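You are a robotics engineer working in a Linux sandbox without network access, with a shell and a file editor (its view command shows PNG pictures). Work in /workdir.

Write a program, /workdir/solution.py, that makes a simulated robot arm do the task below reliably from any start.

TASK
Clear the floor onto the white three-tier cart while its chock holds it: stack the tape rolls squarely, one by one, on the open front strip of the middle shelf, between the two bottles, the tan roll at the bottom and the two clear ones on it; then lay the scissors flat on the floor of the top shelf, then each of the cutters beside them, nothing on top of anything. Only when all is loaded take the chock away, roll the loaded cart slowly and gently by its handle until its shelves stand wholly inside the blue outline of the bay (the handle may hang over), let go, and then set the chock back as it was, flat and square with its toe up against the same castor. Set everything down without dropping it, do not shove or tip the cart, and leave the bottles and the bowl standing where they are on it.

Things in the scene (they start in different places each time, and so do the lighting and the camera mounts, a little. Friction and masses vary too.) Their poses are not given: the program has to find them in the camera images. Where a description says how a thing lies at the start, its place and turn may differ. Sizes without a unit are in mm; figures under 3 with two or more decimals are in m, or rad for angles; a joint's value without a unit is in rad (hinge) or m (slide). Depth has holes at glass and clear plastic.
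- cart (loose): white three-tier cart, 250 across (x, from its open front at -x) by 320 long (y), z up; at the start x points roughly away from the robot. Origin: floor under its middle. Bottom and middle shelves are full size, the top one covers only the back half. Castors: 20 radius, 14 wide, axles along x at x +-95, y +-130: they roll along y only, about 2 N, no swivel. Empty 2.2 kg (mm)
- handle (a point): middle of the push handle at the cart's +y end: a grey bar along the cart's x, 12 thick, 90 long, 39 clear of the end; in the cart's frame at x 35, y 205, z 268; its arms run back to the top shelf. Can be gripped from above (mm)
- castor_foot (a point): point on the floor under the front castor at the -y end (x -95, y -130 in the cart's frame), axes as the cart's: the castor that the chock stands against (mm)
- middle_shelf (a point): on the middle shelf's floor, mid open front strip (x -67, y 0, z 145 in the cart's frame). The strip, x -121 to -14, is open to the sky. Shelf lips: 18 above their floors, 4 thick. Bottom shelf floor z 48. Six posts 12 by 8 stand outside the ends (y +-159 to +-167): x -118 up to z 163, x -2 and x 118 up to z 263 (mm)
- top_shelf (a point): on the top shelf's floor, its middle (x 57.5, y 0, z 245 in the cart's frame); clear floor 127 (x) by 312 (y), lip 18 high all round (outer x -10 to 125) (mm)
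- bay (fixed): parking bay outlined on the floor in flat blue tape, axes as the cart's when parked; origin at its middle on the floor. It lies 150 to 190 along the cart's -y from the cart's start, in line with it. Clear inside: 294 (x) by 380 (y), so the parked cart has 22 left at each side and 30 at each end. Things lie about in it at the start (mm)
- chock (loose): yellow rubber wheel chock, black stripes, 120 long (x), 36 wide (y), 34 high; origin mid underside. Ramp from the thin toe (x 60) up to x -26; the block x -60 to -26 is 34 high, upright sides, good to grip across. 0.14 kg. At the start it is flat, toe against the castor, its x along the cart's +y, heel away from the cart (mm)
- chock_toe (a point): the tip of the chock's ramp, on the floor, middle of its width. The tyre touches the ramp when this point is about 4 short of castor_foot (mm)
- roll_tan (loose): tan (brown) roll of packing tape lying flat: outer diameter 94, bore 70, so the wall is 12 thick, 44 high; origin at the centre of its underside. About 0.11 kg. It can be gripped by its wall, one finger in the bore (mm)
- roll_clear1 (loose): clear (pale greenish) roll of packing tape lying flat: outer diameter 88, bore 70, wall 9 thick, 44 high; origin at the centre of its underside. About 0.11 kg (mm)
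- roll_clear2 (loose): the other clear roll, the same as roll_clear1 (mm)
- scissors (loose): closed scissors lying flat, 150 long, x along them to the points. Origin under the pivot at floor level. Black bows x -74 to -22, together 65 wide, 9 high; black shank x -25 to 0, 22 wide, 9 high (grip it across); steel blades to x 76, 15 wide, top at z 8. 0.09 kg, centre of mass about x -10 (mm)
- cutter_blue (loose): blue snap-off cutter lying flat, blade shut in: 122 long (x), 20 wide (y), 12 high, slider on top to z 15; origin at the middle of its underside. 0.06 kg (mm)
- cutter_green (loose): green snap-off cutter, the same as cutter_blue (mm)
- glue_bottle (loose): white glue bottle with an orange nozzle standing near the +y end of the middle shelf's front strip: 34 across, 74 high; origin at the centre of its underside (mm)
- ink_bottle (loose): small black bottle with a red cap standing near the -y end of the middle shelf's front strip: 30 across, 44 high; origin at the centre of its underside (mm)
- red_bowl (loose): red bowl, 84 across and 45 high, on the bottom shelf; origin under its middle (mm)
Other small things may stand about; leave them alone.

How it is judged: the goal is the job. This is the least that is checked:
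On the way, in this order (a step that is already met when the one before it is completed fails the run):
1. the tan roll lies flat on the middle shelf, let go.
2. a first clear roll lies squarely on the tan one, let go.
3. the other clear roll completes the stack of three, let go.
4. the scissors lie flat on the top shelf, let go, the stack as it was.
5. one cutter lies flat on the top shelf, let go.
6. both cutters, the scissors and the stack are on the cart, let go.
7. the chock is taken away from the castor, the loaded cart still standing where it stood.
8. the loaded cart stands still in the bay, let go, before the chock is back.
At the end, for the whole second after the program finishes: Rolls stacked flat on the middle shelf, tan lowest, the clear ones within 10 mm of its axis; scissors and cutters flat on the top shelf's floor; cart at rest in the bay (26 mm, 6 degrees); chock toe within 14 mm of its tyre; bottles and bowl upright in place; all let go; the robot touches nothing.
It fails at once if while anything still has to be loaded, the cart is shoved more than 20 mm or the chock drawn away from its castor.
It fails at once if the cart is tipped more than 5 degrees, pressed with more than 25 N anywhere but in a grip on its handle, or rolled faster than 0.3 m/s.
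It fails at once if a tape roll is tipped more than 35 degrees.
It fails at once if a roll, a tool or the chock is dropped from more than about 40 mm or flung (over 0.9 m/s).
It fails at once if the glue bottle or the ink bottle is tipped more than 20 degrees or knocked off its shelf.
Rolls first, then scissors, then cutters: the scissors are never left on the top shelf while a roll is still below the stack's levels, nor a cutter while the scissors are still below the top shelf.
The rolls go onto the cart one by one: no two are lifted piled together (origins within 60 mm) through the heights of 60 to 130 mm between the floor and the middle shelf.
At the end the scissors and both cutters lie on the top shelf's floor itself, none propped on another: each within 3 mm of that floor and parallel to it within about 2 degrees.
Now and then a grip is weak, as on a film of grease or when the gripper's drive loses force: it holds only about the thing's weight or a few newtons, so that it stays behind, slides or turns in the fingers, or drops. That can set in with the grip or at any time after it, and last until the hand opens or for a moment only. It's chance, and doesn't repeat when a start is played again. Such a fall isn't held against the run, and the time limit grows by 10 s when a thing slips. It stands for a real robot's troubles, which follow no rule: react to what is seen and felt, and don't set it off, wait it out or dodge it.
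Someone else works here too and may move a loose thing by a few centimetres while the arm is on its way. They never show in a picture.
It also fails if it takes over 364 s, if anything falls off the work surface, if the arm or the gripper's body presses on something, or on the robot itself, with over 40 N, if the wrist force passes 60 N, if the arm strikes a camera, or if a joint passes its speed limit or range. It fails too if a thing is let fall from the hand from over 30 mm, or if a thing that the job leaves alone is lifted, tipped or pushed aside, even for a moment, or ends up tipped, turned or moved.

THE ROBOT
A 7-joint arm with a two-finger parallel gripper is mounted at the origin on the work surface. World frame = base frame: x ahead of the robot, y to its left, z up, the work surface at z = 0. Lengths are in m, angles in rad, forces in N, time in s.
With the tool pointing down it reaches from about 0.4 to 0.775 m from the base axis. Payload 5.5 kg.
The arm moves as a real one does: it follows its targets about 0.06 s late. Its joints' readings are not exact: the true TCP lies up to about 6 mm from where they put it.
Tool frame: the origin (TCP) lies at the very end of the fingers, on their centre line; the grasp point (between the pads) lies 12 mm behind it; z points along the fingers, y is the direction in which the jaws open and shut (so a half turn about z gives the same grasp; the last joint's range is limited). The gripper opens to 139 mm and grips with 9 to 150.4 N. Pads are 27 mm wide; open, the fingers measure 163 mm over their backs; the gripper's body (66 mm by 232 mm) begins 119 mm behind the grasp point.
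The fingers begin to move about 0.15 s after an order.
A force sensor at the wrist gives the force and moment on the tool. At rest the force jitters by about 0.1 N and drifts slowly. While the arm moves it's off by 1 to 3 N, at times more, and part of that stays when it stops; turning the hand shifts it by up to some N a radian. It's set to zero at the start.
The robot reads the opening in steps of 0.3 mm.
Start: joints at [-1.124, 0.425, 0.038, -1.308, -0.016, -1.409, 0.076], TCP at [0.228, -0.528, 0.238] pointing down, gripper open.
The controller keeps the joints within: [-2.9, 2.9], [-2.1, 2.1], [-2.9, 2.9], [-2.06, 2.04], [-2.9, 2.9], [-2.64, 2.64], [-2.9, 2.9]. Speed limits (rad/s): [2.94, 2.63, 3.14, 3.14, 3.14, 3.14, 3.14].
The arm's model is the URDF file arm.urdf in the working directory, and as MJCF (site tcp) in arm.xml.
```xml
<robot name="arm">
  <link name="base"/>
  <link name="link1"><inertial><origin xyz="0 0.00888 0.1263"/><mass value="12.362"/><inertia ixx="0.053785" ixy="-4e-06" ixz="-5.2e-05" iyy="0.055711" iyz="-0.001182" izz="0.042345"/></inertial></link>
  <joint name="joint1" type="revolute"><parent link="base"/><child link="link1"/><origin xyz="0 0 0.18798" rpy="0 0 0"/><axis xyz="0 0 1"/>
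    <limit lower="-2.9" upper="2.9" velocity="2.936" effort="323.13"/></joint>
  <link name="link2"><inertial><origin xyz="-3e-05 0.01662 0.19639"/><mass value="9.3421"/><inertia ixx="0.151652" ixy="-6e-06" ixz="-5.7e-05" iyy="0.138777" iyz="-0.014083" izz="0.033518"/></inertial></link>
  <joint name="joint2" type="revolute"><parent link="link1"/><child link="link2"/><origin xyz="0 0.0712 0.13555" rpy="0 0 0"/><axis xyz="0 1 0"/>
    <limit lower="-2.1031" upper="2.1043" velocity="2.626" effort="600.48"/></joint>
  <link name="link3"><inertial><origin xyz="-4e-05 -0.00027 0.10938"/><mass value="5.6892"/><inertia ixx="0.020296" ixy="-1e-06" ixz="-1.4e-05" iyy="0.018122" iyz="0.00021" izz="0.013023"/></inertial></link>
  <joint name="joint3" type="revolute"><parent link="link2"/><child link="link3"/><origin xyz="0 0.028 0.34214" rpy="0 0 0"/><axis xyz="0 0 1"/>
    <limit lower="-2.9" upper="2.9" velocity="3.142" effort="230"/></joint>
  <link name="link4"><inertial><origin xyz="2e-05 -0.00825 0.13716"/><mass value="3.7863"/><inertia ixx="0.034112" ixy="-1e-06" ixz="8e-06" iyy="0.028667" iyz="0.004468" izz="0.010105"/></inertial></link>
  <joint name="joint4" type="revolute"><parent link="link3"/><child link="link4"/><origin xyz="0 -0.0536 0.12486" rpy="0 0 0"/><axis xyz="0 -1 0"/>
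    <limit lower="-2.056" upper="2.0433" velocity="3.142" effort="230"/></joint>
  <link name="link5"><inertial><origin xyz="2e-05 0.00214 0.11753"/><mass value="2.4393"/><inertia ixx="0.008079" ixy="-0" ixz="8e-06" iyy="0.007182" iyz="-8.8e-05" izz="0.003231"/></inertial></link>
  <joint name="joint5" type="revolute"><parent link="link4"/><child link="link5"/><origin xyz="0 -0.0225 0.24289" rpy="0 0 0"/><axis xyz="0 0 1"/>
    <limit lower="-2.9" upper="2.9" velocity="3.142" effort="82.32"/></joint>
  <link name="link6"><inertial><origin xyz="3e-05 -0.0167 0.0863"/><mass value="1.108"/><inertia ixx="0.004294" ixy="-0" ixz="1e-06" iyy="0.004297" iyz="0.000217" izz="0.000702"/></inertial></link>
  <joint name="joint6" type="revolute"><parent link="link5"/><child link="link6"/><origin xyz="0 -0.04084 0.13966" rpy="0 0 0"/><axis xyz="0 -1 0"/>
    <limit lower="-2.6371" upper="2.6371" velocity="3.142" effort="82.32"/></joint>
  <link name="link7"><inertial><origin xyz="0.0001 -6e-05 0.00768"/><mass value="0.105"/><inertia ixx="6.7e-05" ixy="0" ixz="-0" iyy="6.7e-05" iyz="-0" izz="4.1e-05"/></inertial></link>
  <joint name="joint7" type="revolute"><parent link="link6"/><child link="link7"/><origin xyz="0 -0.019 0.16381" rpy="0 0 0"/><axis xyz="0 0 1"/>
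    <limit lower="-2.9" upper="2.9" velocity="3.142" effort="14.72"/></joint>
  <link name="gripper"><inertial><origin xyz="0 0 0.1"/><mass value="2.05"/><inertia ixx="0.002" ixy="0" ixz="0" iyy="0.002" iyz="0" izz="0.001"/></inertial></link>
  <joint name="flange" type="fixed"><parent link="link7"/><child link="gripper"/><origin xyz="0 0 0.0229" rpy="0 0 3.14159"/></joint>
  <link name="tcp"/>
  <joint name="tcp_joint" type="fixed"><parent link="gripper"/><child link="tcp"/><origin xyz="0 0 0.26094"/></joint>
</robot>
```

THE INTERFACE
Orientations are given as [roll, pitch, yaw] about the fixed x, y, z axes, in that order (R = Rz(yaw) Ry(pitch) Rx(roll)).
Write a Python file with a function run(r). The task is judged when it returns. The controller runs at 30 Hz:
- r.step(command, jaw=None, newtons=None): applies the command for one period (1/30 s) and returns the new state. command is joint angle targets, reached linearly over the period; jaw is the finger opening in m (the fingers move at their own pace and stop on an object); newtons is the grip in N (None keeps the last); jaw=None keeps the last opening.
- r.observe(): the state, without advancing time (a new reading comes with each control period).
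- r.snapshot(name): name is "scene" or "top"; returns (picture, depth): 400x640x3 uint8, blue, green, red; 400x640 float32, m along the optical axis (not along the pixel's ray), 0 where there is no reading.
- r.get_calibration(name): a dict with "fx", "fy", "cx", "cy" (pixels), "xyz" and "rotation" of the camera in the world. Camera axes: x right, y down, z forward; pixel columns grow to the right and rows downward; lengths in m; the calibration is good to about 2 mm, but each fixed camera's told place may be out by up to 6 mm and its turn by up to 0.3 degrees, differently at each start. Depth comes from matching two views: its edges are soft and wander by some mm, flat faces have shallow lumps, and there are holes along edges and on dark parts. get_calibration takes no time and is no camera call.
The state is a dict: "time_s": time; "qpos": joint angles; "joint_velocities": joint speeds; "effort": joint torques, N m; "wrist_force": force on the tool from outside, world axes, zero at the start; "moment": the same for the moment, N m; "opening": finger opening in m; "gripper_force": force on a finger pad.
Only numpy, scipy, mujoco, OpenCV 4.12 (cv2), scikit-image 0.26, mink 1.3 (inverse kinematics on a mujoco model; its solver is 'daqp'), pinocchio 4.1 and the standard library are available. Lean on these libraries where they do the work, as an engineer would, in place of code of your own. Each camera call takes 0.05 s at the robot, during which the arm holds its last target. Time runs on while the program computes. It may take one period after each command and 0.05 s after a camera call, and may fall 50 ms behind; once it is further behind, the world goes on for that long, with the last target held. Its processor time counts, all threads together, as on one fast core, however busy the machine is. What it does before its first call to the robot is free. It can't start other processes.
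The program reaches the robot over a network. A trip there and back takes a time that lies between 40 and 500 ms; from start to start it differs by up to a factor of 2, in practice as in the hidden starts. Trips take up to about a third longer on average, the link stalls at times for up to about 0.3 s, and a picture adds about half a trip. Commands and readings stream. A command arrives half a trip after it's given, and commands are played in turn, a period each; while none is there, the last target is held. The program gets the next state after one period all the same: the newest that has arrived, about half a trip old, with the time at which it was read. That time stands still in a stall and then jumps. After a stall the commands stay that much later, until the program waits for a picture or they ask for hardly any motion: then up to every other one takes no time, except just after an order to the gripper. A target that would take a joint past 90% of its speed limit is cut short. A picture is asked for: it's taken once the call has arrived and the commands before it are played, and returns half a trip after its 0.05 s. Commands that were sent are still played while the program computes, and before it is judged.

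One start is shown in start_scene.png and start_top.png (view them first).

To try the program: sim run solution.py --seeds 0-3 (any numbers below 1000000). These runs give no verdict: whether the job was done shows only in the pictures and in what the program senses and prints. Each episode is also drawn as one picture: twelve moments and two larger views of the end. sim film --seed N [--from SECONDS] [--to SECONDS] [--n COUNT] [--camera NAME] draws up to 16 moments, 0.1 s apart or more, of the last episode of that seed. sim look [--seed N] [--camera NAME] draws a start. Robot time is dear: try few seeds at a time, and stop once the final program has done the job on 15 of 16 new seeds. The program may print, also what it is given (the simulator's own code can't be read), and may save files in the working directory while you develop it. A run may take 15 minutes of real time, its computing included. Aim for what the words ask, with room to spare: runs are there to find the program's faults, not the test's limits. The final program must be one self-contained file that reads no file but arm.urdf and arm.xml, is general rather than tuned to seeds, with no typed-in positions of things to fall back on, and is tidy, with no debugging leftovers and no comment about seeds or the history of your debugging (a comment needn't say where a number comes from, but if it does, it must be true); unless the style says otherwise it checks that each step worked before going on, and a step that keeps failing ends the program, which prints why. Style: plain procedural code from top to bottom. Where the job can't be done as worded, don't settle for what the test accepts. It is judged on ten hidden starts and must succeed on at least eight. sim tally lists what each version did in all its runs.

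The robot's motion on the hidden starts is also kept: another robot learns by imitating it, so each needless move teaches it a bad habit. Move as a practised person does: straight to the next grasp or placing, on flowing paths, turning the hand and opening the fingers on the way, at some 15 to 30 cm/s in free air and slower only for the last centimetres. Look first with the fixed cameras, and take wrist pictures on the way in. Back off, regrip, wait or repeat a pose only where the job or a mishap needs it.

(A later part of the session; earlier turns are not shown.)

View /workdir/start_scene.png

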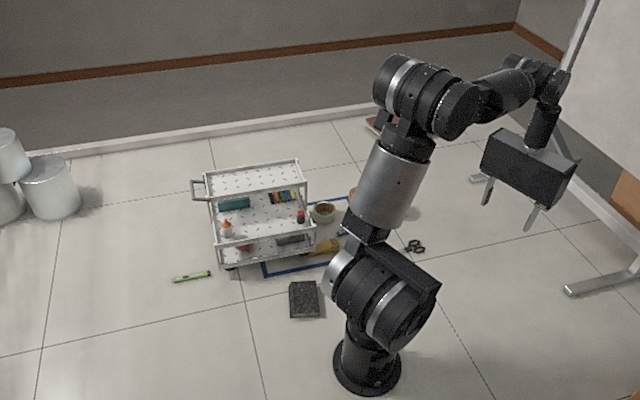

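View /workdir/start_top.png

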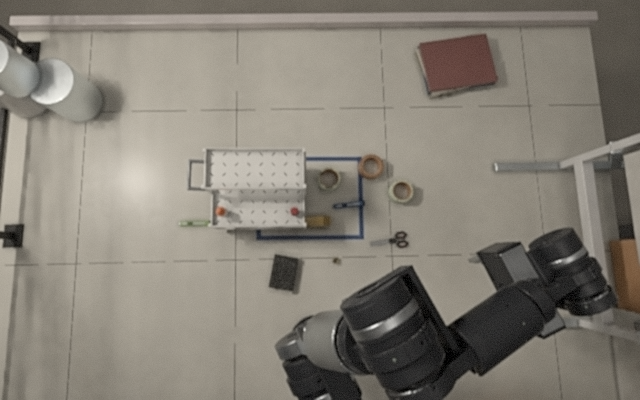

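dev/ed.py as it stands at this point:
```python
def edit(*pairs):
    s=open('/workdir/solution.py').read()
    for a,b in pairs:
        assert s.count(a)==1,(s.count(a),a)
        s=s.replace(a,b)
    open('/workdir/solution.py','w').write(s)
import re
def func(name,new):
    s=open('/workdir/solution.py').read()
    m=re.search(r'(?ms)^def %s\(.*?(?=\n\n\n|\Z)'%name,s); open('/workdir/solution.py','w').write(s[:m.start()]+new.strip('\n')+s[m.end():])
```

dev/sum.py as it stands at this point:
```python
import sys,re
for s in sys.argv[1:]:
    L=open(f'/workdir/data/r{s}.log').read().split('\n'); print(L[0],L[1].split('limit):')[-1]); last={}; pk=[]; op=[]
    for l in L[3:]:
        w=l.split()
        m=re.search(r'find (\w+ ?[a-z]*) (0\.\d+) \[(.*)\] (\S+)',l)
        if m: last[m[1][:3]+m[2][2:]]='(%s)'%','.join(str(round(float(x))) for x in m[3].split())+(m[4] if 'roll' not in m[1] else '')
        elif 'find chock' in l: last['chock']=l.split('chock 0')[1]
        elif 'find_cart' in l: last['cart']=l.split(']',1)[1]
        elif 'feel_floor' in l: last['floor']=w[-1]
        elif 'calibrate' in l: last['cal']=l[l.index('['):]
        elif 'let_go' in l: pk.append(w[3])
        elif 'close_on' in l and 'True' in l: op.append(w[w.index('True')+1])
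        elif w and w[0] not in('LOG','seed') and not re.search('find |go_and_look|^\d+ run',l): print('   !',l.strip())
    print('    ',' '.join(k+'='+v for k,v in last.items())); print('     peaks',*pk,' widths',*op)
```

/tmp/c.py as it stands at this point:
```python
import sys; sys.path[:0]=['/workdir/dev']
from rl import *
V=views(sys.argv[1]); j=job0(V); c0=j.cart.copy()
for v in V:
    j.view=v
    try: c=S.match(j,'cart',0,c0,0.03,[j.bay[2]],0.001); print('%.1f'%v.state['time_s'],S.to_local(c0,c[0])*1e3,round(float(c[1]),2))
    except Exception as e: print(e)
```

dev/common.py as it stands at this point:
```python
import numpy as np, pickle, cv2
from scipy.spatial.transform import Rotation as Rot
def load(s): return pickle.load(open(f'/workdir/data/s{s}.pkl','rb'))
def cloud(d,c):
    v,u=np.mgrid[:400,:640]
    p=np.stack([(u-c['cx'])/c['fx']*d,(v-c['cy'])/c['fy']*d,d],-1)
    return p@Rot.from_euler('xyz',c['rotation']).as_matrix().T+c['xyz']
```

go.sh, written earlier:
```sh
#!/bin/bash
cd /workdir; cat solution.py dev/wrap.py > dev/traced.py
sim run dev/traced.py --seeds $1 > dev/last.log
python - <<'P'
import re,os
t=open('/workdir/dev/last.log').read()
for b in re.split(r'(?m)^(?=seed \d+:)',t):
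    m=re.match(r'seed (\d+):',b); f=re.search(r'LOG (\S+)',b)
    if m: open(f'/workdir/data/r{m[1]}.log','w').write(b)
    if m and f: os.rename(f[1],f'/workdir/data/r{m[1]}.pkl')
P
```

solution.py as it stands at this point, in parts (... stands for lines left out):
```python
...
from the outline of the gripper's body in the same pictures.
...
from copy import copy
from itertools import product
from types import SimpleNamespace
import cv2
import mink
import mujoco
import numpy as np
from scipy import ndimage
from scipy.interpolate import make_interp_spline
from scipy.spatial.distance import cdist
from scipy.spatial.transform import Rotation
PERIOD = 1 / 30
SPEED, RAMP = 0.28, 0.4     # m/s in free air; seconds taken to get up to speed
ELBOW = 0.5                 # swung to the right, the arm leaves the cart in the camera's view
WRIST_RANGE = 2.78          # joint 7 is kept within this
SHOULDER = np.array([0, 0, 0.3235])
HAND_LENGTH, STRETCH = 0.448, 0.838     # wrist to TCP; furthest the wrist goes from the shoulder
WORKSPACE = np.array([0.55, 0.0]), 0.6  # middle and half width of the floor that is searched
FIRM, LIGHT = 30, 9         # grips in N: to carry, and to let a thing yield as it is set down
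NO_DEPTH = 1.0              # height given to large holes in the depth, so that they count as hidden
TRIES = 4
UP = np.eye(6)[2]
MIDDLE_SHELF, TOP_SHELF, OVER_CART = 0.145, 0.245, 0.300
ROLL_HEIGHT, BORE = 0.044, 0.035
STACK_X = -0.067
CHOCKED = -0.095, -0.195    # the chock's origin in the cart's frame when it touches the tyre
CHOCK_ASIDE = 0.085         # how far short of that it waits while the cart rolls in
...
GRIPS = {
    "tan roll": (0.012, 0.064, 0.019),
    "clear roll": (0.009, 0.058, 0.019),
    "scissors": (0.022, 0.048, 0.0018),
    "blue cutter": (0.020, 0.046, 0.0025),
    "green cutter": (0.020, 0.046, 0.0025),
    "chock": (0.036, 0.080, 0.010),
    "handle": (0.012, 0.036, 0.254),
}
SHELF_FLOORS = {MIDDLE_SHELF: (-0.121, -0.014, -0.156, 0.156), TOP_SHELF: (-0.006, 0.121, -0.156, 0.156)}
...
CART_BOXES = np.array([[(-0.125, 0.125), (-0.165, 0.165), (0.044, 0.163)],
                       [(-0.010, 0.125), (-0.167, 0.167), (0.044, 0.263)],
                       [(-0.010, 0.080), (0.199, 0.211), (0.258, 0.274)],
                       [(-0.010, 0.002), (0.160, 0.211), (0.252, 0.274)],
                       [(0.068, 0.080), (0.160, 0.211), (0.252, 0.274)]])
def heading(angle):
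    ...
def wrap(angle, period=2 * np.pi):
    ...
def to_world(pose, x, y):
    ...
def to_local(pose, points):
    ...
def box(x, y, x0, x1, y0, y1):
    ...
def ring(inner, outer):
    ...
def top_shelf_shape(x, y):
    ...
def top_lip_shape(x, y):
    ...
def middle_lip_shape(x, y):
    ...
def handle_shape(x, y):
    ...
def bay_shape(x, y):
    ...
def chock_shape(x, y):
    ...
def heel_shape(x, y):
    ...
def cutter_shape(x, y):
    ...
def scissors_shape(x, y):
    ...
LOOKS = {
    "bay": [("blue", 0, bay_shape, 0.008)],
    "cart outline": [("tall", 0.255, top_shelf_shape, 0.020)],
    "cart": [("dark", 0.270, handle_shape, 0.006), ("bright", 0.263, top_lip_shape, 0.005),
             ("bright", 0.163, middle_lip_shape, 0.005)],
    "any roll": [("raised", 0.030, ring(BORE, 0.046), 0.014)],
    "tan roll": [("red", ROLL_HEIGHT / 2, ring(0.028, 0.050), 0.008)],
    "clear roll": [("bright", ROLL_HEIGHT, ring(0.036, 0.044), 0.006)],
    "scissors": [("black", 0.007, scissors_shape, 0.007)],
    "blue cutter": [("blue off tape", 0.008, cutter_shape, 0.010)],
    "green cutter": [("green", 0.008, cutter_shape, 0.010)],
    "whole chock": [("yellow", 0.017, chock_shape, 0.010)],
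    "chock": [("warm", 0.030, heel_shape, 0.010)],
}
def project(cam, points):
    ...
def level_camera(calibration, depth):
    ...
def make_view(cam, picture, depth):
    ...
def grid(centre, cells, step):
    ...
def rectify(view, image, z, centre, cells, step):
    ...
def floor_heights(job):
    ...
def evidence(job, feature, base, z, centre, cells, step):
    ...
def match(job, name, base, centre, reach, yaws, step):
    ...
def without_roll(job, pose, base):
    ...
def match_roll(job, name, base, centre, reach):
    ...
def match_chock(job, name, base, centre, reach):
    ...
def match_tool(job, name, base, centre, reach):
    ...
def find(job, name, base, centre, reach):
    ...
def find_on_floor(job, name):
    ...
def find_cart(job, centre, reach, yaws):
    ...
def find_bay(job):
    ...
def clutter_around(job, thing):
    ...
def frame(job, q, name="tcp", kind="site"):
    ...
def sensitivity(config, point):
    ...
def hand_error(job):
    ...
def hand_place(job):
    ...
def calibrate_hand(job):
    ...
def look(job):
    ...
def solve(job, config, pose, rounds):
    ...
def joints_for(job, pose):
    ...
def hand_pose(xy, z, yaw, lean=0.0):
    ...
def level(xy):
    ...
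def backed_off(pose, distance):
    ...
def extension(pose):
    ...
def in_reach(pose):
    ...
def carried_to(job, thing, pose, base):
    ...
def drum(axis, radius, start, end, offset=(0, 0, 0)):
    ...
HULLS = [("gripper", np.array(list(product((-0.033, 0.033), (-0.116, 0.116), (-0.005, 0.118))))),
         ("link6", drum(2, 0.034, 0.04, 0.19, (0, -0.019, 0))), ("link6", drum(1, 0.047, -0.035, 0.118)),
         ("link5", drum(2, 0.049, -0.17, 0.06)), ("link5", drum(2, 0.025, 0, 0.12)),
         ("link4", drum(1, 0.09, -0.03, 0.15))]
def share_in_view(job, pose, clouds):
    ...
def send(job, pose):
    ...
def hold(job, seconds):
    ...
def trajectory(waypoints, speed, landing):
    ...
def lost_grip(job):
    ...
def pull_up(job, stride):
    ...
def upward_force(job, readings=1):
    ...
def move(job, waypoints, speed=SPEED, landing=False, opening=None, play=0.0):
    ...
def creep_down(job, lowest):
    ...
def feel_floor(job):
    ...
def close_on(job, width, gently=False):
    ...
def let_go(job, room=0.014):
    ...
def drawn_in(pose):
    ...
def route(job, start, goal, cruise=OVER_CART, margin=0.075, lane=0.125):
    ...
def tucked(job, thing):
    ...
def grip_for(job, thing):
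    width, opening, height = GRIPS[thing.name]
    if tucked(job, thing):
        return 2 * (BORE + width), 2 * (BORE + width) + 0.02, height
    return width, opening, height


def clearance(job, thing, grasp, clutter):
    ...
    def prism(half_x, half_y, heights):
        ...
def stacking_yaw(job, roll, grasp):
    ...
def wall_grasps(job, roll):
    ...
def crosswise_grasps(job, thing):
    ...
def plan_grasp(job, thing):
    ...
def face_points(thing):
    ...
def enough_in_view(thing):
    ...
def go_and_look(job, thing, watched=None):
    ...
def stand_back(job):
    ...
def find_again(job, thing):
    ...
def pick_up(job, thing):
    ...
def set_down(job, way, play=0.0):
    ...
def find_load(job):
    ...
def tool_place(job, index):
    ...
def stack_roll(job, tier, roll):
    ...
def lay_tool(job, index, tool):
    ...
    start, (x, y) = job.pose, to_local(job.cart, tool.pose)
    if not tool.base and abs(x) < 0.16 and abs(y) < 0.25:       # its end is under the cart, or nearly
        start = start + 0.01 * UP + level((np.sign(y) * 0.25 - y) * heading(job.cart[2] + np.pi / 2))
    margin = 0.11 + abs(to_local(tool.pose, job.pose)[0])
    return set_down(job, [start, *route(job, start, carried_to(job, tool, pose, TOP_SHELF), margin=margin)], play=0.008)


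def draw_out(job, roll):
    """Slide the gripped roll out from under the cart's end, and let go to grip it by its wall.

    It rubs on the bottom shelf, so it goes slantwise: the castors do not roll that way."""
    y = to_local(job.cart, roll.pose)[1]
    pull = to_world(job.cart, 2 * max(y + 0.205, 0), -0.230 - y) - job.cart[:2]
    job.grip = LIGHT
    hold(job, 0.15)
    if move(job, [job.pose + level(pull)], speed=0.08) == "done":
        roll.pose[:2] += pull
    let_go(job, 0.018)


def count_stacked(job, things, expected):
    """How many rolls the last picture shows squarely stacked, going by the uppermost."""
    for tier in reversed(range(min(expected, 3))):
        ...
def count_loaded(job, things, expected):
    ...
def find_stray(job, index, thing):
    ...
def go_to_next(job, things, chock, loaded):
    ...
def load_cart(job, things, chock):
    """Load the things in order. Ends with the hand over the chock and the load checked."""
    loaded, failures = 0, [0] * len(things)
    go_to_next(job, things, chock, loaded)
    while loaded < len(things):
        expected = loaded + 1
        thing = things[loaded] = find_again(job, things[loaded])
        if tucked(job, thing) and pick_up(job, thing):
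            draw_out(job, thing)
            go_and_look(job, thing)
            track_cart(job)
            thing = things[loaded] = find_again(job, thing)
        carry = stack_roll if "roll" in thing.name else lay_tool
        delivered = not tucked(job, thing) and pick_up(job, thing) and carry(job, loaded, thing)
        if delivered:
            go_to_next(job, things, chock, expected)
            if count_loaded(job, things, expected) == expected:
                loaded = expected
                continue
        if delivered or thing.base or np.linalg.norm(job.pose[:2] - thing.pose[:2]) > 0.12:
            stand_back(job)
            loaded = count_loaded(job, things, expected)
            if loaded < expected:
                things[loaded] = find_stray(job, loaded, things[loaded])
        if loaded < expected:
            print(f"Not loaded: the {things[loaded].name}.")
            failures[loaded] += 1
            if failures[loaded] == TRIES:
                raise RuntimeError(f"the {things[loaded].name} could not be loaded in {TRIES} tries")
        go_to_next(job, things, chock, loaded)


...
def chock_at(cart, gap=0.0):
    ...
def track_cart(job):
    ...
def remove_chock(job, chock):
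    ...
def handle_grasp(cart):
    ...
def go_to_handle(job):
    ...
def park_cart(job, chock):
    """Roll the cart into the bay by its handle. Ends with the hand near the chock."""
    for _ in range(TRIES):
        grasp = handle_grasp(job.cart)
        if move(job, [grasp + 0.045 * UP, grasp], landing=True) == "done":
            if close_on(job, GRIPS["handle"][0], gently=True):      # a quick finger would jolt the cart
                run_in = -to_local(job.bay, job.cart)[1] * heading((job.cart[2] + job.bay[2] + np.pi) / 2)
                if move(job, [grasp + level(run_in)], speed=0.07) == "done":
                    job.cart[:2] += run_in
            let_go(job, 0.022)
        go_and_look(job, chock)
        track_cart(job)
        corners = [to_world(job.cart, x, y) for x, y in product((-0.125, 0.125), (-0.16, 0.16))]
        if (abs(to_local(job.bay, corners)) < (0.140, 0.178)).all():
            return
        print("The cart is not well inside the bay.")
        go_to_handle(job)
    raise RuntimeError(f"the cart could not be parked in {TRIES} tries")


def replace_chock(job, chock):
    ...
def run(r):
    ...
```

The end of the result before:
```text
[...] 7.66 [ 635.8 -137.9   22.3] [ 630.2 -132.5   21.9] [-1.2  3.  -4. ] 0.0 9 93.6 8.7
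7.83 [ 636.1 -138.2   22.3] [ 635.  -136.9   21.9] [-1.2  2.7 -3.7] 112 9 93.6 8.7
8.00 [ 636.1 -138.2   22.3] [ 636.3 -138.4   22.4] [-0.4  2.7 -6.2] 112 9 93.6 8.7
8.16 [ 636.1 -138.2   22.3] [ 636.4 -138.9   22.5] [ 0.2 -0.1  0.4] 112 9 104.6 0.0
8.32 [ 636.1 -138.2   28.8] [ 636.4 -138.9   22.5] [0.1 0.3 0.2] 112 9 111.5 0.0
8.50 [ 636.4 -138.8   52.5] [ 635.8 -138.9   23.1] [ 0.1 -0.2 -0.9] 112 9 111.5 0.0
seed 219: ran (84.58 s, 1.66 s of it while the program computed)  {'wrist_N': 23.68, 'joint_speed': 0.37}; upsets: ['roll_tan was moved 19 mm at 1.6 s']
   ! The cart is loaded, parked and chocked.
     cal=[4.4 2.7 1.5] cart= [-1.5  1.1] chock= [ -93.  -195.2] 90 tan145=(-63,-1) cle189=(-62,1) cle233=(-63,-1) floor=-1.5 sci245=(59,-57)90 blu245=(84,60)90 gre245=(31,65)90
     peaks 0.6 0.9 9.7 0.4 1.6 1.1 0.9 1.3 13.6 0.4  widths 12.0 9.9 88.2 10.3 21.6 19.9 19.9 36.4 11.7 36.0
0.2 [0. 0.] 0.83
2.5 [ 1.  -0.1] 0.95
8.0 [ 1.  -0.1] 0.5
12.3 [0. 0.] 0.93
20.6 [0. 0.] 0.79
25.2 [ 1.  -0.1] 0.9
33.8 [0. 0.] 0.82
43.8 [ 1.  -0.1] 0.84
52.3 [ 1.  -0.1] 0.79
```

```bash
cd /workdir/dev && python - <<'E'
from ed import *
func('draw_out','''def draw_out(job, roll):
    """Slide the gripped roll out from under the cart's end, and let go to grip it by its wall.

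    It may rub on the bottom shelf, so it goes straight back: that way the chock holds the cart."""
    pull = (-0.230 - to_local(job.cart, roll.pose)[1]) * heading(job.cart[2] + np.pi / 2)
    job.grip = LIGHT
    hold(job, 0.15)
    if move(job, [job.pose + level(pull)], speed=0.05) == "done":
        roll.pose[:2] += pull
    let_go(job, 0.018)
''')
E
for s in 102 252 208; do ./go.sh $s; python sum.py $s 2>/dev/null; python /tmp/c.py $s | tr '\n' ';'; echo; done
```

```text
seed 102: ran (17.97 s, 0.78 s of it while the program computed)  {'wrist_N': 7.23, 'joint_speed': 0.38}; upsets: ['roll_tan was moved 26 mm at 2.9 s']
   ! Looking again for the tan roll.
   ! Looking again for the tan roll.
   ! Stopped: no tan roll to be seen lying flat.
     cal=[ 5.5  1.2 -0. ] cart= [  4.5 114.1] chock= [ -97.8 -202.1] 90
     peaks 5.0  widths 93.0
0.2 [0. 0.] 1.02;4.0 [0. 0.] 0.95;9.6 [ 1.2 -6. ] 0.17;11.9 [ 0.1 -5. ] 0.24;14.2 [ 1.2 -7. ] 0.21;16.6 [ 1.1 -5. ] 0.24;
seed 252: ran (83.27 s, 1.62 s of it while the program computed)  {'wrist_N': 20.72, 'joint_speed': 0.35}
   ! The cart is loaded, parked and chocked.
     cal=[-2.   1.   1.7] cart= [0.8 1. ] chock= [ -92. -196.] 90 tan145=(-62,1) cle189=(-62,2) cle233=(-61,3) floor=-1.7 sci245=(60,-59)89 blu245=(86,61)89 gre245=(32,66)91
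     peaks 1.1 0.5 10.3 0.3 0.8 2.2 1.2 0.7 0.7 0.2  widths 13.4 8.9 86.1 8.9 21.6 19.9 19.9 36.4 11.7 36.4
0.1 [0. 0.] 1.2;3.1 [-1.  0.] 1.01;8.0 [ 1. -0.] 0.54;12.7 [0. 0.] 1.1;20.9 [-1.  0.] 1.2;25.4 [0. 0.] 1.2;34.1 [0. 0.] 1.27;43.4 [-1.  0.] 1.09;51.8 [0. 0.] 1.05;59.9 [-0. -1.] 1.15;67.9 [0. 1.] 0.62;76.9 [ -0.2 -14. ] 0.26;81.7 [ -0.2 -14. ] 0.29;
seed 208: ran (81.06 s, 1.44 s of it while the program computed)  {'wrist_N': 26.03, 'joint_speed': 0.37}
   ! The cart is loaded, parked and chocked.
     cal=[0.9 1.2 1.4] cart= [-1.1  1. ] chock= [ -91. -194.] 90 tan145=(-62,1) cle189=(-61,3) cle233=(-60,4) floor=-1.4 sci245=(60,-60)88 blu245=(86,64)90 gre245=(32,60)91
     peaks 0.8 1.0 0.7 0.6 1.4 0.4 0.6 7.3 0.2  widths 13.0 8.9 9.3 21.6 19.9 19.9 36.7 11.7 36.0
0.2 [-0. -1.] 1.28;3.4 [-0. -1.] 1.17;8.7 [ 2. -1.] 0.84;13.6 [0. 0.] 1.06;22.3 [0. 0.] 1.17;30.9 [0. 0.] 1.23;40.6 [0. 0.] 1.08;49.2 [0. 1.] 0.76;57.5 [-1.  0.] 0.69;65.7 [0. 0.] 0.72;74.6 [-24.1 -25.9] 0.31;79.5 [-24.1 -25.9] 0.33;
```

```bash
cd /workdir/dev && python rl.py log 102 5.5 8.6 3; cd ..; sim film --seed 102 --from 0 --to 1 --n 2 --camera scene; python - <<'E'
import sys; sys.path[:0]=['dev']
from common import *
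p=load(102)['scene'][0][0]
cv2.imwrite('pics/m.png',cv2.resize(p[190:320,280:460],None,fx=7,fy=7,interpolation=2))
E
```

View /workdir/pics/m.png

```text
5.50 [566.8 -75.8  22.3] [566.9 -76.8  24.3] [0.1 0.4 0. ] 0.0 30 113.9 0.0
5.59 [566.8 -75.8  22.3] [566.9 -76.3  23.2] [-0.2 -0.1  0.1] 0.0 30 113.9 0.0
5.70 [566.8 -75.8  22.3] [566.9 -76.1  22.5] [ 0.2 -0.6  3.8] 0.0 30 113.9 1.5
5.79 [566.8 -75.8  22.3] [566.9 -76.1  22.5] [-1.1 -0.4  4.1] 0.0 30 113.5 1.5
5.89 [566.8 -75.8  22.3] [566.3 -76.   22.3] [-8.2 -1.6  5.9] 0.0 30 93.6 7.8
6.00 [566.8 -75.8  22.3] [566.4 -75.9  22.3] [-1.4 -1.2  5.5] 0.0 9 93.0 30.5
6.09 [566.8 -75.8  22.3] [566.4 -75.9  22.3] [-1.4 -1.3  5.5] 0.0 9 93.0 30.5
6.19 [566.8 -76.5  22.3] [566.5 -75.8  22.2] [-0.5  2.  -1.6] 0.0 9 93.3 9.7
6.29 [566.8 -77.7  22.3] [566.6 -75.8  22.2] [-1.5 -0.1 -0.8] 0.0 9 93.6 9.7
6.39 [566.7 -80.3  22.3] [566.6 -75.8  22.2] [-1.5 -0.4  0.2] 0.0 9 93.6 9.9
6.49 [566.6 -84.2  22.3] [566.6 -75.8  22.1] [-2.   2.2  3.3] 0.0 9 93.6 10.8
6.60 [566.5 -89.1  22.3] [566.9 -76.7  22.1] [-0.1  6.   0.1] 0.0 9 93.6 10.8
6.70 [566.3 -94.1  22.3] [567.2 -79.6  22.2] [ 0.3  5.5 -0.5] 0.0 9 93.6 10.8
6.79 [566.2 -99.1  22.3] [567.1 -83.5  22.2] [0.2 6.6 0. ] 0.0 9 93.6 10.8
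6.88 [ 566.1 -104.1   22.3] [567.  -88.3  22.2] [0.4 5.2 0.8] 0.0 9 93.6 11.0
6.99 [ 565.9 -109.1   22.3] [566.9 -93.8  22.2] [0.3 5.8 0.6] 0.0 9 93.6 11.1
7.09 [ 565.8 -114.1   22.3] [566.8 -98.8  22.2] [0.9 5.6 0.9] 0.0 9 93.6 11.1
7.19 [ 565.6 -119.1   22.3] [ 566.7 -103.8   22.2] [0.6 5.5 0.4] 0.0 9 93.6 11.1
7.29 [ 565.5 -124.    22.3] [ 566.6 -108.8   22.2] [0.7 5.5 0.7] 0.0 9 93.6 11.1
7.39 [ 565.4 -128.8   22.3] [ 566.5 -113.8   22.2] [0.9 5.8 0.8] 0.0 9 93.6 11.1
7.50 [ 565.3 -132.4   22.3] [ 566.4 -119.2   22.2] [0.9 5.4 0.3] 0.0 9 93.6 11.1
7.60 [ 565.2 -134.7   22.3] [ 566.2 -124.2   22.2] [1.2 4.9 0.6] 0.0 9 93.6 11.2
7.69 [ 565.2 -135.7   22.3] [ 566.1 -128.2   22.1] [0.8 5.4 1.3] 0.0 9 93.6 11.4
7.79 [ 565.2 -136.2   22.3] [ 566.1 -131.4   22.1] [0.8 5.2 2.3] 0.0 9 93.6 11.5
7.89 [ 565.2 -136.2   22.3] [ 566.  -133.1   22.1] [0.9 5.4 2.7] 112 9 93.6 11.5
8.00 [ 565.2 -136.2   22.3] [ 566.  -133.9   22.1] [0.9 5.  1.4] 112 9 93.6 11.3
8.09 [ 565.2 -136.2   22.3] [ 566.  -134.1   22.1] [1.4 5.3 1. ] 112 9 93.6 11.3
8.19 [ 565.2 -136.2   22.3] [ 566.2 -135.    22.2] [1.7 0.2 5. ] 112 9 104.6 2.3
8.29 [ 565.2 -136.2   24.4] [ 565.9 -135.4   22.3] [1.3 0.8 4.3] 112 9 110.8 2.1
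8.39 [ 565.2 -136.2   32.3] [ 565.7 -135.6   22.3] [1.5 1.  4. ] 112 9 111.5 2.0
8.50 [ 565.2 -136.2   47. ] [ 564.6 -135.8   22.7] [ 0.3  0.1 -0.9] 112 9 111.5 0.0
8.59 [ 567.3 -140.7   63.4] [ 563.3 -135.7   27.2] [-0.3  0.1 -2.1] 112 9 111.5 0.0
picture: /workdir/pics/part_1_102.png
```

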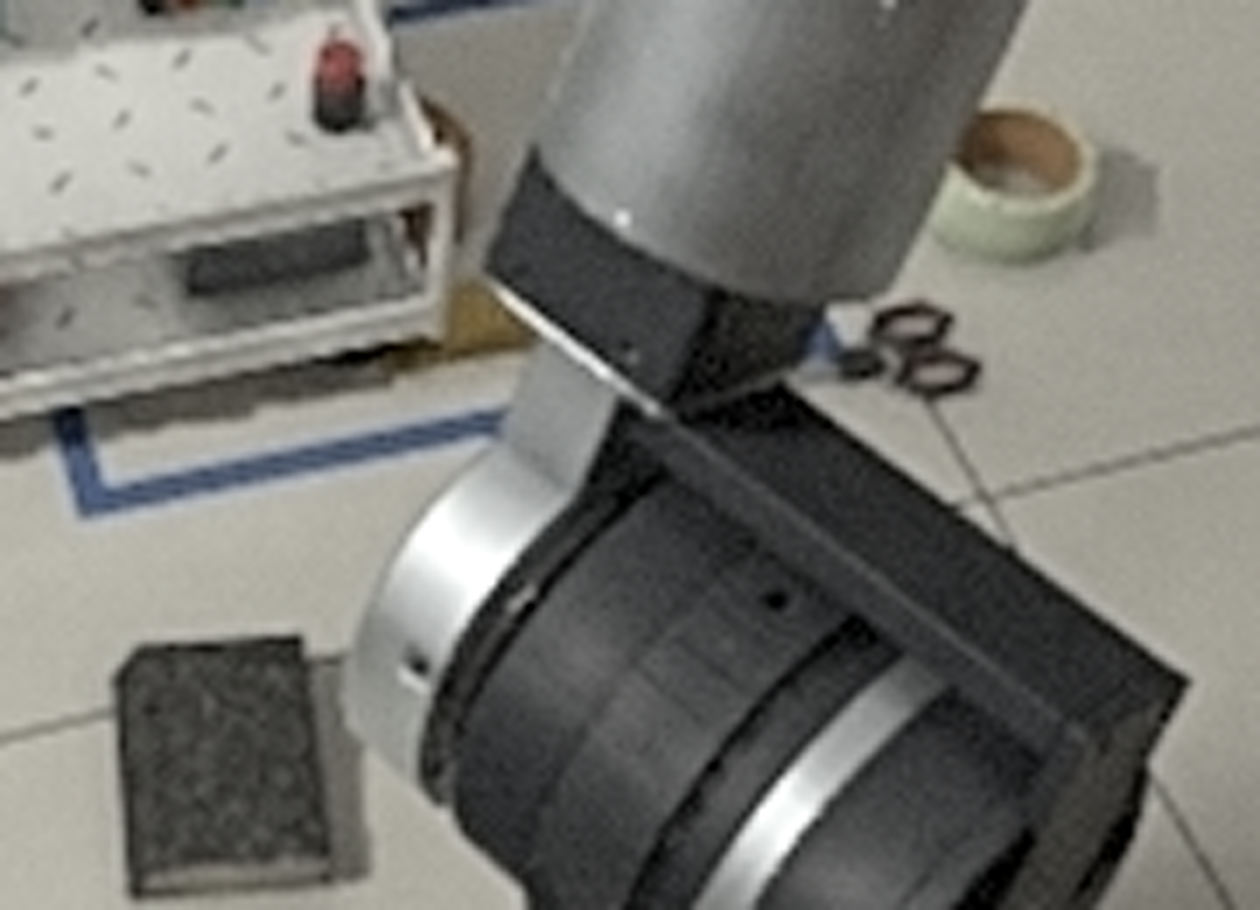

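```bash
cd /workdir/dev && cat >> wrap.py <<'E'
def draw_out(job, roll):
    pull = (-0.230 - to_local(job.cart, roll.pose)[1]) * heading(job.cart[2] + np.pi / 2)
    job.grip = 14
    hold(job, 0.15)
    if move(job, [job.pose - 0.001 * UP, job.pose + level(pull) - 0.003 * UP], speed=0.08) == "done":
        roll.pose[:2] += pull
    let_go(job, 0.018)
    go_and_look(job, roll); track_cart(job); find(job,roll.name,0,roll.pose,.06)
    raise RuntimeError('x')
E
./go.sh 102; cp wrap0.py wrap.py; tail -12 ../data/r102.log; python /tmp/c.py 102;  python rl.py log 102 5.9 8.3 3
```

```text
      3.7 calibrate_hand 84 [ 5.1  1.6 -0. ]
      3.7 go_and_look tan roll [ -0.7 -30.1]
      3.7 find tan roll 0 [ -17.6 -169.5] 1
      6.0 close_on 0.094 True 93.0 30 yaw -91 at [ -17.6 -175.5] err [-0.4 -0.1 -0.1]
      7.7 let_go peak 44.9 err [2.9 5.1 1.8]
      8.8 calibrate_hand 84 [ 5.2  1.8 -0. ]
      8.8 go_and_look tan roll [ 38.6 -91. ]
      8.8 find_cart [595.  53.  -7.] [  5.2 125.1]
      8.8 find tan roll 0 [ -13.1 -171.9] 1
    Stopped: x.
seed 102 drawn, picture: /workdir/pics/film_113_102.png
1 run
0.2 [0. 0.] 1.02
4.0 [0. 0.] 0.85
9.1 [-11.5  18.7] 0.15
5.92 [566.7 -75.7  22.3] [566.3 -75.8  22.3] [ 0.1 -0.5  4.4] 0.0 30 93.0 30.5
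6.01 [566.7 -75.7  22.3] [566.3 -75.8  22.3] [-1.1 -1.2  4.8] 0.0 14 93.0 30.3
6.11 [566.7 -75.7  22.2] [566.3 -75.8  22.3] [-1.2 -1.2  4.8] 0.0 14 93.0 30.3
6.22 [566.7 -76.5  21.7] [566.4 -75.7  22.2] [-0.8 -0.2 -0.8] 0.0 14 93.3 14.5
6.31 [566.6 -79.3  21.4] [566.4 -75.7  22.2] [-0.8 -0.4 -0.6] 0.0 14 93.3 14.5
6.42 [566.5 -84.2  21.2] [566.4 -75.7  22. ] [-2.6 -3.5 16.6] 0.0 14 93.3 16.0
6.51 [566.3 -91.2  20.9] [566.5 -75.8  21.9] [-5.7  6.6 20.8] 0.0 14 93.3 16.4
6.62 [566.1 -99.1  20.6] [567.  -77.4  21.9] [-2.1 13.3 19.5] 0.0 14 93.3 17.1
6.72 [ 565.9 -107.1   20.3] [567.6 -82.3  21.9] [-0.6 14.1 22.9] 0.0 14 93.3 17.9
6.81 [ 565.7 -115.    20. ] [567.9 -89.1  21.8] [-0.2 15.7 27.6] 0.0 14 93.3 18.7
6.92 [ 565.4 -122.8   19.8] [568.  -97.6  21.8] [-0.6 16.4 32.7] 0.0 14 93.3 19.4
7.01 [ 565.3 -129.1   19.6] [ 568.  -104.8   21.7] [ 0.2 16.9 34.2] 0.0 14 93.3 20.8
7.11 [ 565.1 -133.3   19.4] [ 568.  -112.4   21.6] [ 0.5 17.5 38.8] 0.0 14 93.3 20.9
7.20 [ 565.1 -135.3   19.4] [ 568.  -118.9   21.5] [ 0.1 17.7 42.6] 0.0 14 93.3 22.7
7.31 [ 565.1 -136.1   19.3] [ 567.9 -124.6   21.4] [ 0.2 18.1 44.8] 0.0 14 93.3 24.0
7.41 [ 565.1 -136.1   19.3] [ 567.8 -127.6   21.3] [ 0.1 17.2 44.2] 111 14 93.3 25.4
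7.51 [ 565.1 -136.1   19.3] [ 567.8 -128.7   21.3] [ 0.5 17.5 42.6] 111 14 93.3 24.9
7.61 [ 565.1 -136.1   19.3] [ 567.8 -128.9   21.3] [ 0.4 17.2 42.8] 111 14 93.3 24.9
7.71 [ 565.1 -136.1   19.6] [ 568.3 -131.7   21.2] [ 6.6  3.5 30. ] 111 14 106.3 15.2
7.81 [ 565.1 -136.1   23.2] [ 568.4 -132.2   21.3] [ 6.8  3.3 30.7] 111 14 110.4 15.2
7.91 [ 565.1 -136.1   33.6] [ 568.5 -132.3   21.3] [ 5.8  4.  29.3] 111 14 111.1 14.6
8.01 [ 565.3 -136.4   49.9] [ 567.  -132.6   22. ] [ 0.5  0.1 -1.4] 111 14 111.1 0.0
8.11 [ 568.3 -143.    67.1] [ 563.7 -132.9   29.1] [-0.5  0.1 -3.3] 64 14 111.1 0.0
8.21 [ 574.6 -157.    84.1] [ 564.3 -134.4   45.9] [ 0.3  1.6 -0.7] 64 14 111.1 0.0
```

```bash
cd /workdir/dev && python - <<'E'
from ed import *
func('draw_out','''def draw_out(job, roll):
    """Slide the gripped roll out from under the cart's end, let go, and return it as it then lies.

    It may rub on the bottom shelf, so it goes straight back: that way the chock holds the cart."""
    x, y = to_local(job.cart, roll.pose)
    off_chock = max(0, -0.008 - x) * heading(job.cart[2])
    pull = (-0.230 - y) * heading(job.cart[2] + np.pi / 2)
    job.grip = LIGHT
    hold(job, 0.15)
    if move(job, [job.pose + level(off_chock), job.pose + level(off_chock + pull)], speed=0.08) == "done":
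        roll.pose[:2] += off_chock + pull
    let_go(job, 0.018)
    go_and_look(job, roll)
    stood = job.cart[:2]
    track_cart(job)
    if np.linalg.norm(job.cart[:2] - stood) > 0.022:
        raise RuntimeError(f"the {roll.name} is wedged under the cart and has dragged it along")
    return find_again(job, roll)
''')
edit(('''            draw_out(job, thing)
            go_and_look(job, thing)
            track_cart(job)
            thing = things[loaded] = find_again(job, thing)
''','''            thing = things[loaded] = draw_out(job, thing)
'''),
("2 * (BORE + width) + 0.02, height","2 * (BORE + width) + 0.02, height + 0.004"))
E
./go.sh 102;  python sum.py 102 2>/dev/null; python /tmp/c.py 102|head -5;  python rl.py log 102 5.6 8.6 3
```

```text
seed 102: ran (127.88 s, 2.78 s of it while the program computed)  {'wrist_N': 25.42, 'joint_speed': 0.41}; upsets: ['roll_tan was moved 26 mm at 2.9 s']
   ! Looking again for the tan roll.
   ! Not loaded: the tan roll.
   ! Looking again for the blue cutter.
   ! The cart is not well inside the bay.
   ! The cart is not well inside the bay.
   ! The cart is not well inside the bay.
   ! The cart is not well inside the bay.
   ! Stopped: the cart could not be parked in 4 tries.
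     cal=[3.8 1.8 1.5] cart= [11.5 -2. ] chock= [-104.9 -454.3] 92 tan145=(-64,0) cle189=(-64,0) cle233=(-63,2) floor=-1.5 sci245=(58,-58)93 blu245=(86,64)89 gre245=(32,63)91
     peaks 0.1 11.0 0.7 0.4 0.5 0.5 1.2 1.3 17.9 4.6 6.8 11.7 8.5  widths 91.6 93.6 13.4 10.3 9.6 21.6 19.9 19.9 36.0 12.0 11.7 11.7 11.7
0.2 [0. 0.] 1.02
3.9 [0. 0.] 0.83
6.5 [-1. -0.] 0.86
9.0 [0. 0.] 0.69
14.1 [  6.5 -19.8] 0.49
5.60 [ 448.5 -446.9  196.2] [ 475.9 -379.5  174. ] [-0.7 -1.1 -0.2] 40 30 40.1 0.0
5.71 [ 438.7 -470.9  204.2] [ 465.4 -405.9  183.7] [0.  1.2 1.3] 40 30 40.1 0.0
5.80 [ 430.3 -491.5  211.2] [ 456.4 -428.   191. ] [ 0.4  1.6 -0.1] 40 30 40.1 0.0
5.91 [ 424.3 -506.2  216.1] [ 445.6 -454.   199.2] [ 0.3 -0.5  0.7] 40 30 40.1 0.0
6.00 [ 420.8 -514.8  219. ] [ 436.7 -475.8  206.3] [-0.9 -0.4  0.6] 40 30 40.1 0.0
6.10 [ 419.7 -517.6  219.9] [ 428.3 -496.   212.7] [-0.1 -1.8  0.2] 40 30 40.1 0.0
6.60 [ 419.9 -517.   219.8] [ 419.4 -517.8  219.6] [ 0.2  0.1 -0. ] 40 30 40.1 0.0
6.70 [ 421.5 -512.2  218.1] [ 419.4 -517.8  219.6] [ 0.1  0.1 -0. ] 40 30 40.1 0.0
6.79 [ 425.4 -501.2  214.5] [ 419.6 -517.3  219.5] [-0.2 -0.6  0.8] 40 30 40.1 0.0
6.88 [ 431.2 -484.2  208.8] [ 420.6 -512.7  217.8] [-0.5 -1.3  1.4] 40 30 40.1 0.0
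6.99 [ 439.  -461.8  201.3] [ 424.9 -500.1  213.5] [-0.7 -0.3  0.4] 114 30 40.1 0.0
7.09 [ 447.4 -437.8  193.3] [ 431.4 -482.2  207.9] [ 0.3 -0.8  1.2] 114 30 40.1 0.0
7.19 [ 455.7 -413.8  185.3] [ 439.7 -459.   200.6] [ 0.1 -0.4 -0.4] 114 30 40.5 0.0
7.29 [ 464.  -389.8  177.3] [ 448.5 -434.4  192.7] [-0.3 -0.3 -0.3] 114 30 60.4 0.0
7.39 [ 472.3 -365.8  169.2] [ 456.9 -410.3  184.6] [0.7 0.6 0.2] 114 30 88.5 0.0
7.50 [ 480.7 -341.8  161.2] [ 465.9 -384.5  175.8] [ 0.   0.  -1.1] 114 30 110.8 0.0
7.60 [ 489.  -317.8  153.2] [ 474.2 -360.8  168.5] [ 0.5 -0.8 -0.5] 114 30 113.5 0.0
7.69 [ 497.3 -293.8  145.2] [ 481.9 -339.1  161.5] [ 0.1  0.7 -0.6] 114 30 113.9 0.0
7.79 [ 505.6 -269.8  137.2] [ 490.2 -315.   153.1] [ 0.2 -0.  -1. ] 114 30 113.9 0.0
7.89 [ 514.  -245.8  129.2] [ 498.4 -290.9  144.6] [ 0.7  0.6 -0.4] 114 30 113.9 0.0
8.00 [ 522.3 -221.8  121.1] [ 507.3 -264.8  135.6] [ 0.3 -0.   0.6] 114 30 113.9 0.0
8.09 [ 530.6 -197.8  113.1] [ 515.  -242.8  128.2] [-1.  -0.4 -1.3] 114 30 113.9 0.0
8.19 [ 539.  -173.8  105.1] [ 523.3 -218.8  120.2] [ 1.1 -0.1  0.5] 114 30 113.9 0.0
8.29 [ 547.3 -149.8   97.1] [ 531.7 -194.8  112.2] [0.3 0.8 0.5] 114 30 113.9 0.0
8.39 [ 554.8 -128.2   89.9] [ 540.  -170.8  104.1] [ 0.8  0.8 -0. ] 114 30 113.9 0.0
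8.50 [ 560.2 -112.4   84.6] [ 548.9 -145.    95.5] [-0.1  0.1 -0.1] 114 30 113.9 0.0
8.59 [ 563.6 -102.7   81.4] [ 555.4 -125.3   88.7] [ 0.4  1.  -0.3] 114 30 113.9 0.0
```

```bash
cd /workdir/dev && python - <<'E'
from ed import *
edit(('''        if (abs(to_local(job.bay, corners)) < (0.140, 0.178)).all():
            return
''','''        sideways, lengthways = abs(to_local(job.bay, corners)).max(axis=0)
        if sideways > 0.146:
            raise RuntimeError("the cart is out of line with the bay, and its castors do not swivel")
        if lengthways < 0.178:
            return
'''))
E
python dry2.py 252 251 2>&1 | tail -6; cd ..; awk 'length>120' solution.py; python -m pyflakes solution.py 2>&1 | head; md5sum solution.py; sim run solution.py --seeds 300-303
```

```text
The cart is loaded, parked and chocked.
252 T 68.4 ik 0.0 v [0.61 0.54 0.25 0.82 0.31 0.7  1.11] q4 -1.98 -0.67 q7 -2.05 1.04
   {}
The cart is loaded, parked and chocked.
251 T 69.8 ik 0.01 v [0.83 0.54 1.18 0.81 0.39 0.71 1.41] q4 -2.0 -0.7 q7 -2.1 1.79
   {}
e4e2944a409dbed21c73ac97127a6928  solution.py
seed 300: ran (83.62 s, 1.35 s of it while the program computed)
  peaks (forces smoothed over 0.04 s; joint_speed as a share of its limit): {'wrist_N': 25.07, 'joint_speed': 0.4}; upsets: ['roll_tan was moved 15 mm at 2.5 s']
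  printed:
    The cart is loaded, parked and chocked.
seed 301: ran (81.23 s, 1.39 s of it while the program computed)
  peaks (forces smoothed over 0.04 s; joint_speed as a share of its limit): {'wrist_N': 23.33, 'joint_speed': 0.4}; upsets: ['roll_tan was moved 23 mm at 1.9 s']
  printed:
    The cart is loaded, parked and chocked.
seed 302: ran (82.41 s, 1.32 s of it while the program computed)
  peaks (forces smoothed over 0.04 s; joint_speed as a share of its limit): {'wrist_N': 22.07, 'joint_speed': 0.37}; upsets: ['roll_tan was moved 35 mm at 2.0 s']
  printed:
    The cart is loaded, parked and chocked.
seed 303: ran (82.98 s, 1.35 s of it while the program computed)
  peaks (forces smoothed over 0.04 s; joint_speed as a share of its limit): {'wrist_N': 24.15, 'joint_speed': 0.4}
  printed:
    The cart is loaded, parked and chocked.
seed 300 drawn, picture: /workdir/pics/film_118_300.png
seed 301 drawn, picture: /workdir/pics/film_118_301.png
seed 302 drawn, picture: /workdir/pics/film_118_302.png
seed 303 drawn, picture: /workdir/pics/film_118_303.png
4 run
```

View /workdir/pics/film_118_300.png

```bash
cd /workdir; sim run solution.py --seeds 304-307
```

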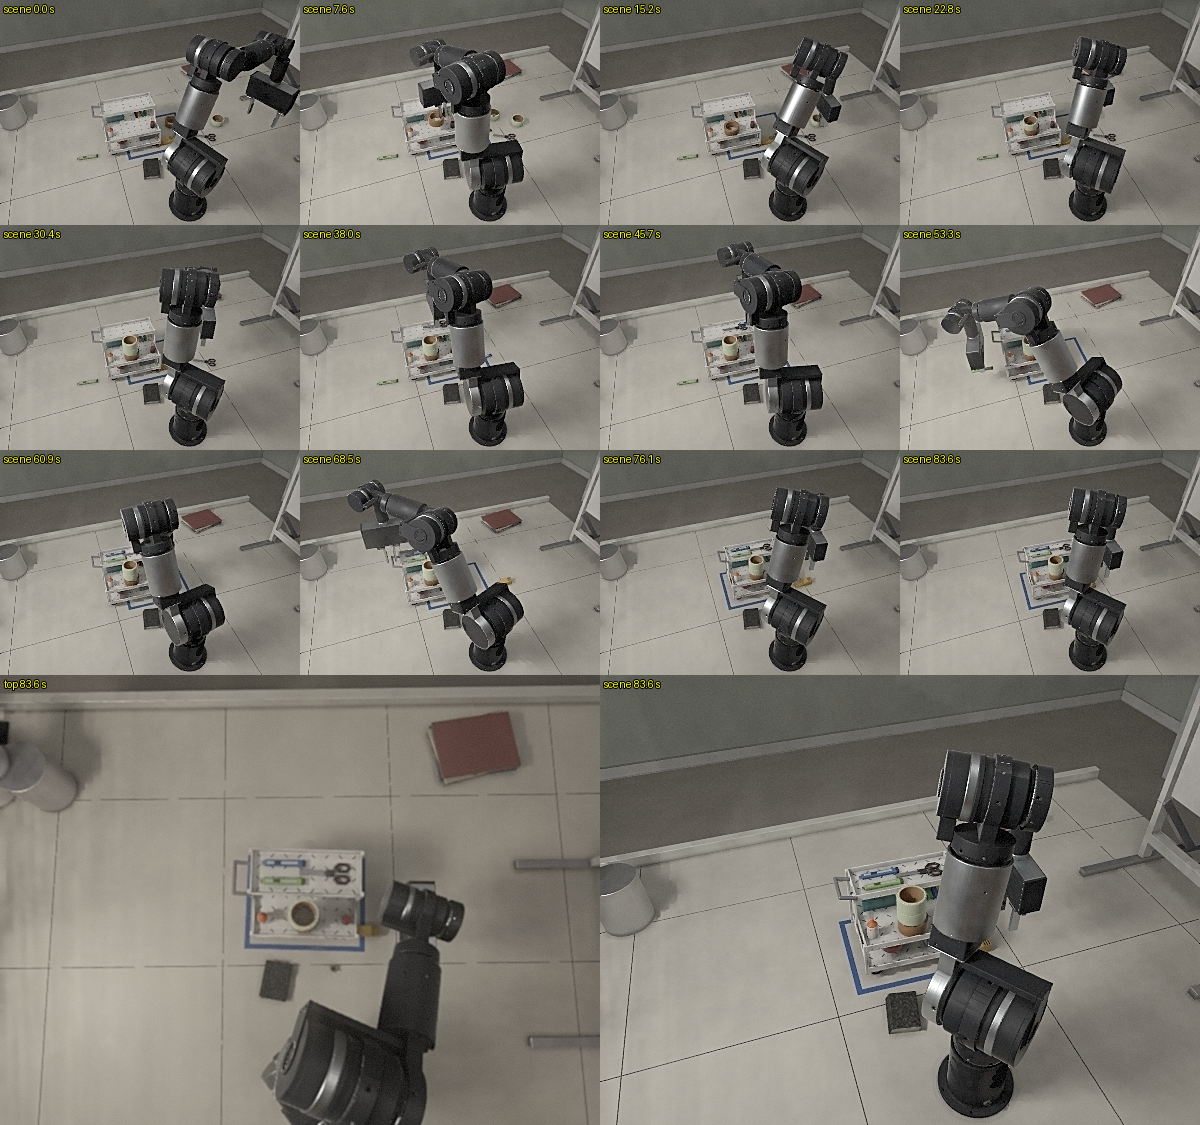

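```text
seed 304: ran (81.4 s, 1.32 s of it while the program computed)
  peaks (forces smoothed over 0.04 s; joint_speed as a share of its limit): {'wrist_N': 27.78, 'joint_speed': 0.42}
  printed:
    The cart is loaded, parked and chocked.
seed 305: ran (81.04 s, 1.38 s of it while the program computed)
  peaks (forces smoothed over 0.04 s; joint_speed as a share of its limit): {'wrist_N': 25.46, 'joint_speed': 0.37}; upsets: ['roll_tan was moved 32 mm at 1.7 s']
  printed:
    The cart is loaded, parked and chocked.
seed 306: ran (81.7 s, 1.32 s of it while the program computed)
  peaks (forces smoothed over 0.04 s; joint_speed as a share of its limit): {'wrist_N': 27.02, 'joint_speed': 0.42}; upsets: ['roll_tan was moved 31 mm at 2.2 s']
  printed:
    Looking again for the tan roll.
    The cart is loaded, parked and chocked.
seed 307: ran (81.64 s, 1.34 s of it while the program computed)
  peaks (forces smoothed over 0.04 s; joint_speed as a share of its limit): {'wrist_N': 19.55, 'joint_speed': 0.37}
  printed:
    The cart is loaded, parked and chocked.
seed 304 drawn, picture: /workdir/pics/film_122_304.png
seed 305 drawn, picture: /workdir/pics/film_122_305.png
seed 306 drawn, picture: /workdir/pics/film_122_306.png
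seed 307 drawn, picture: /workdir/pics/film_122_307.png
4 run
```

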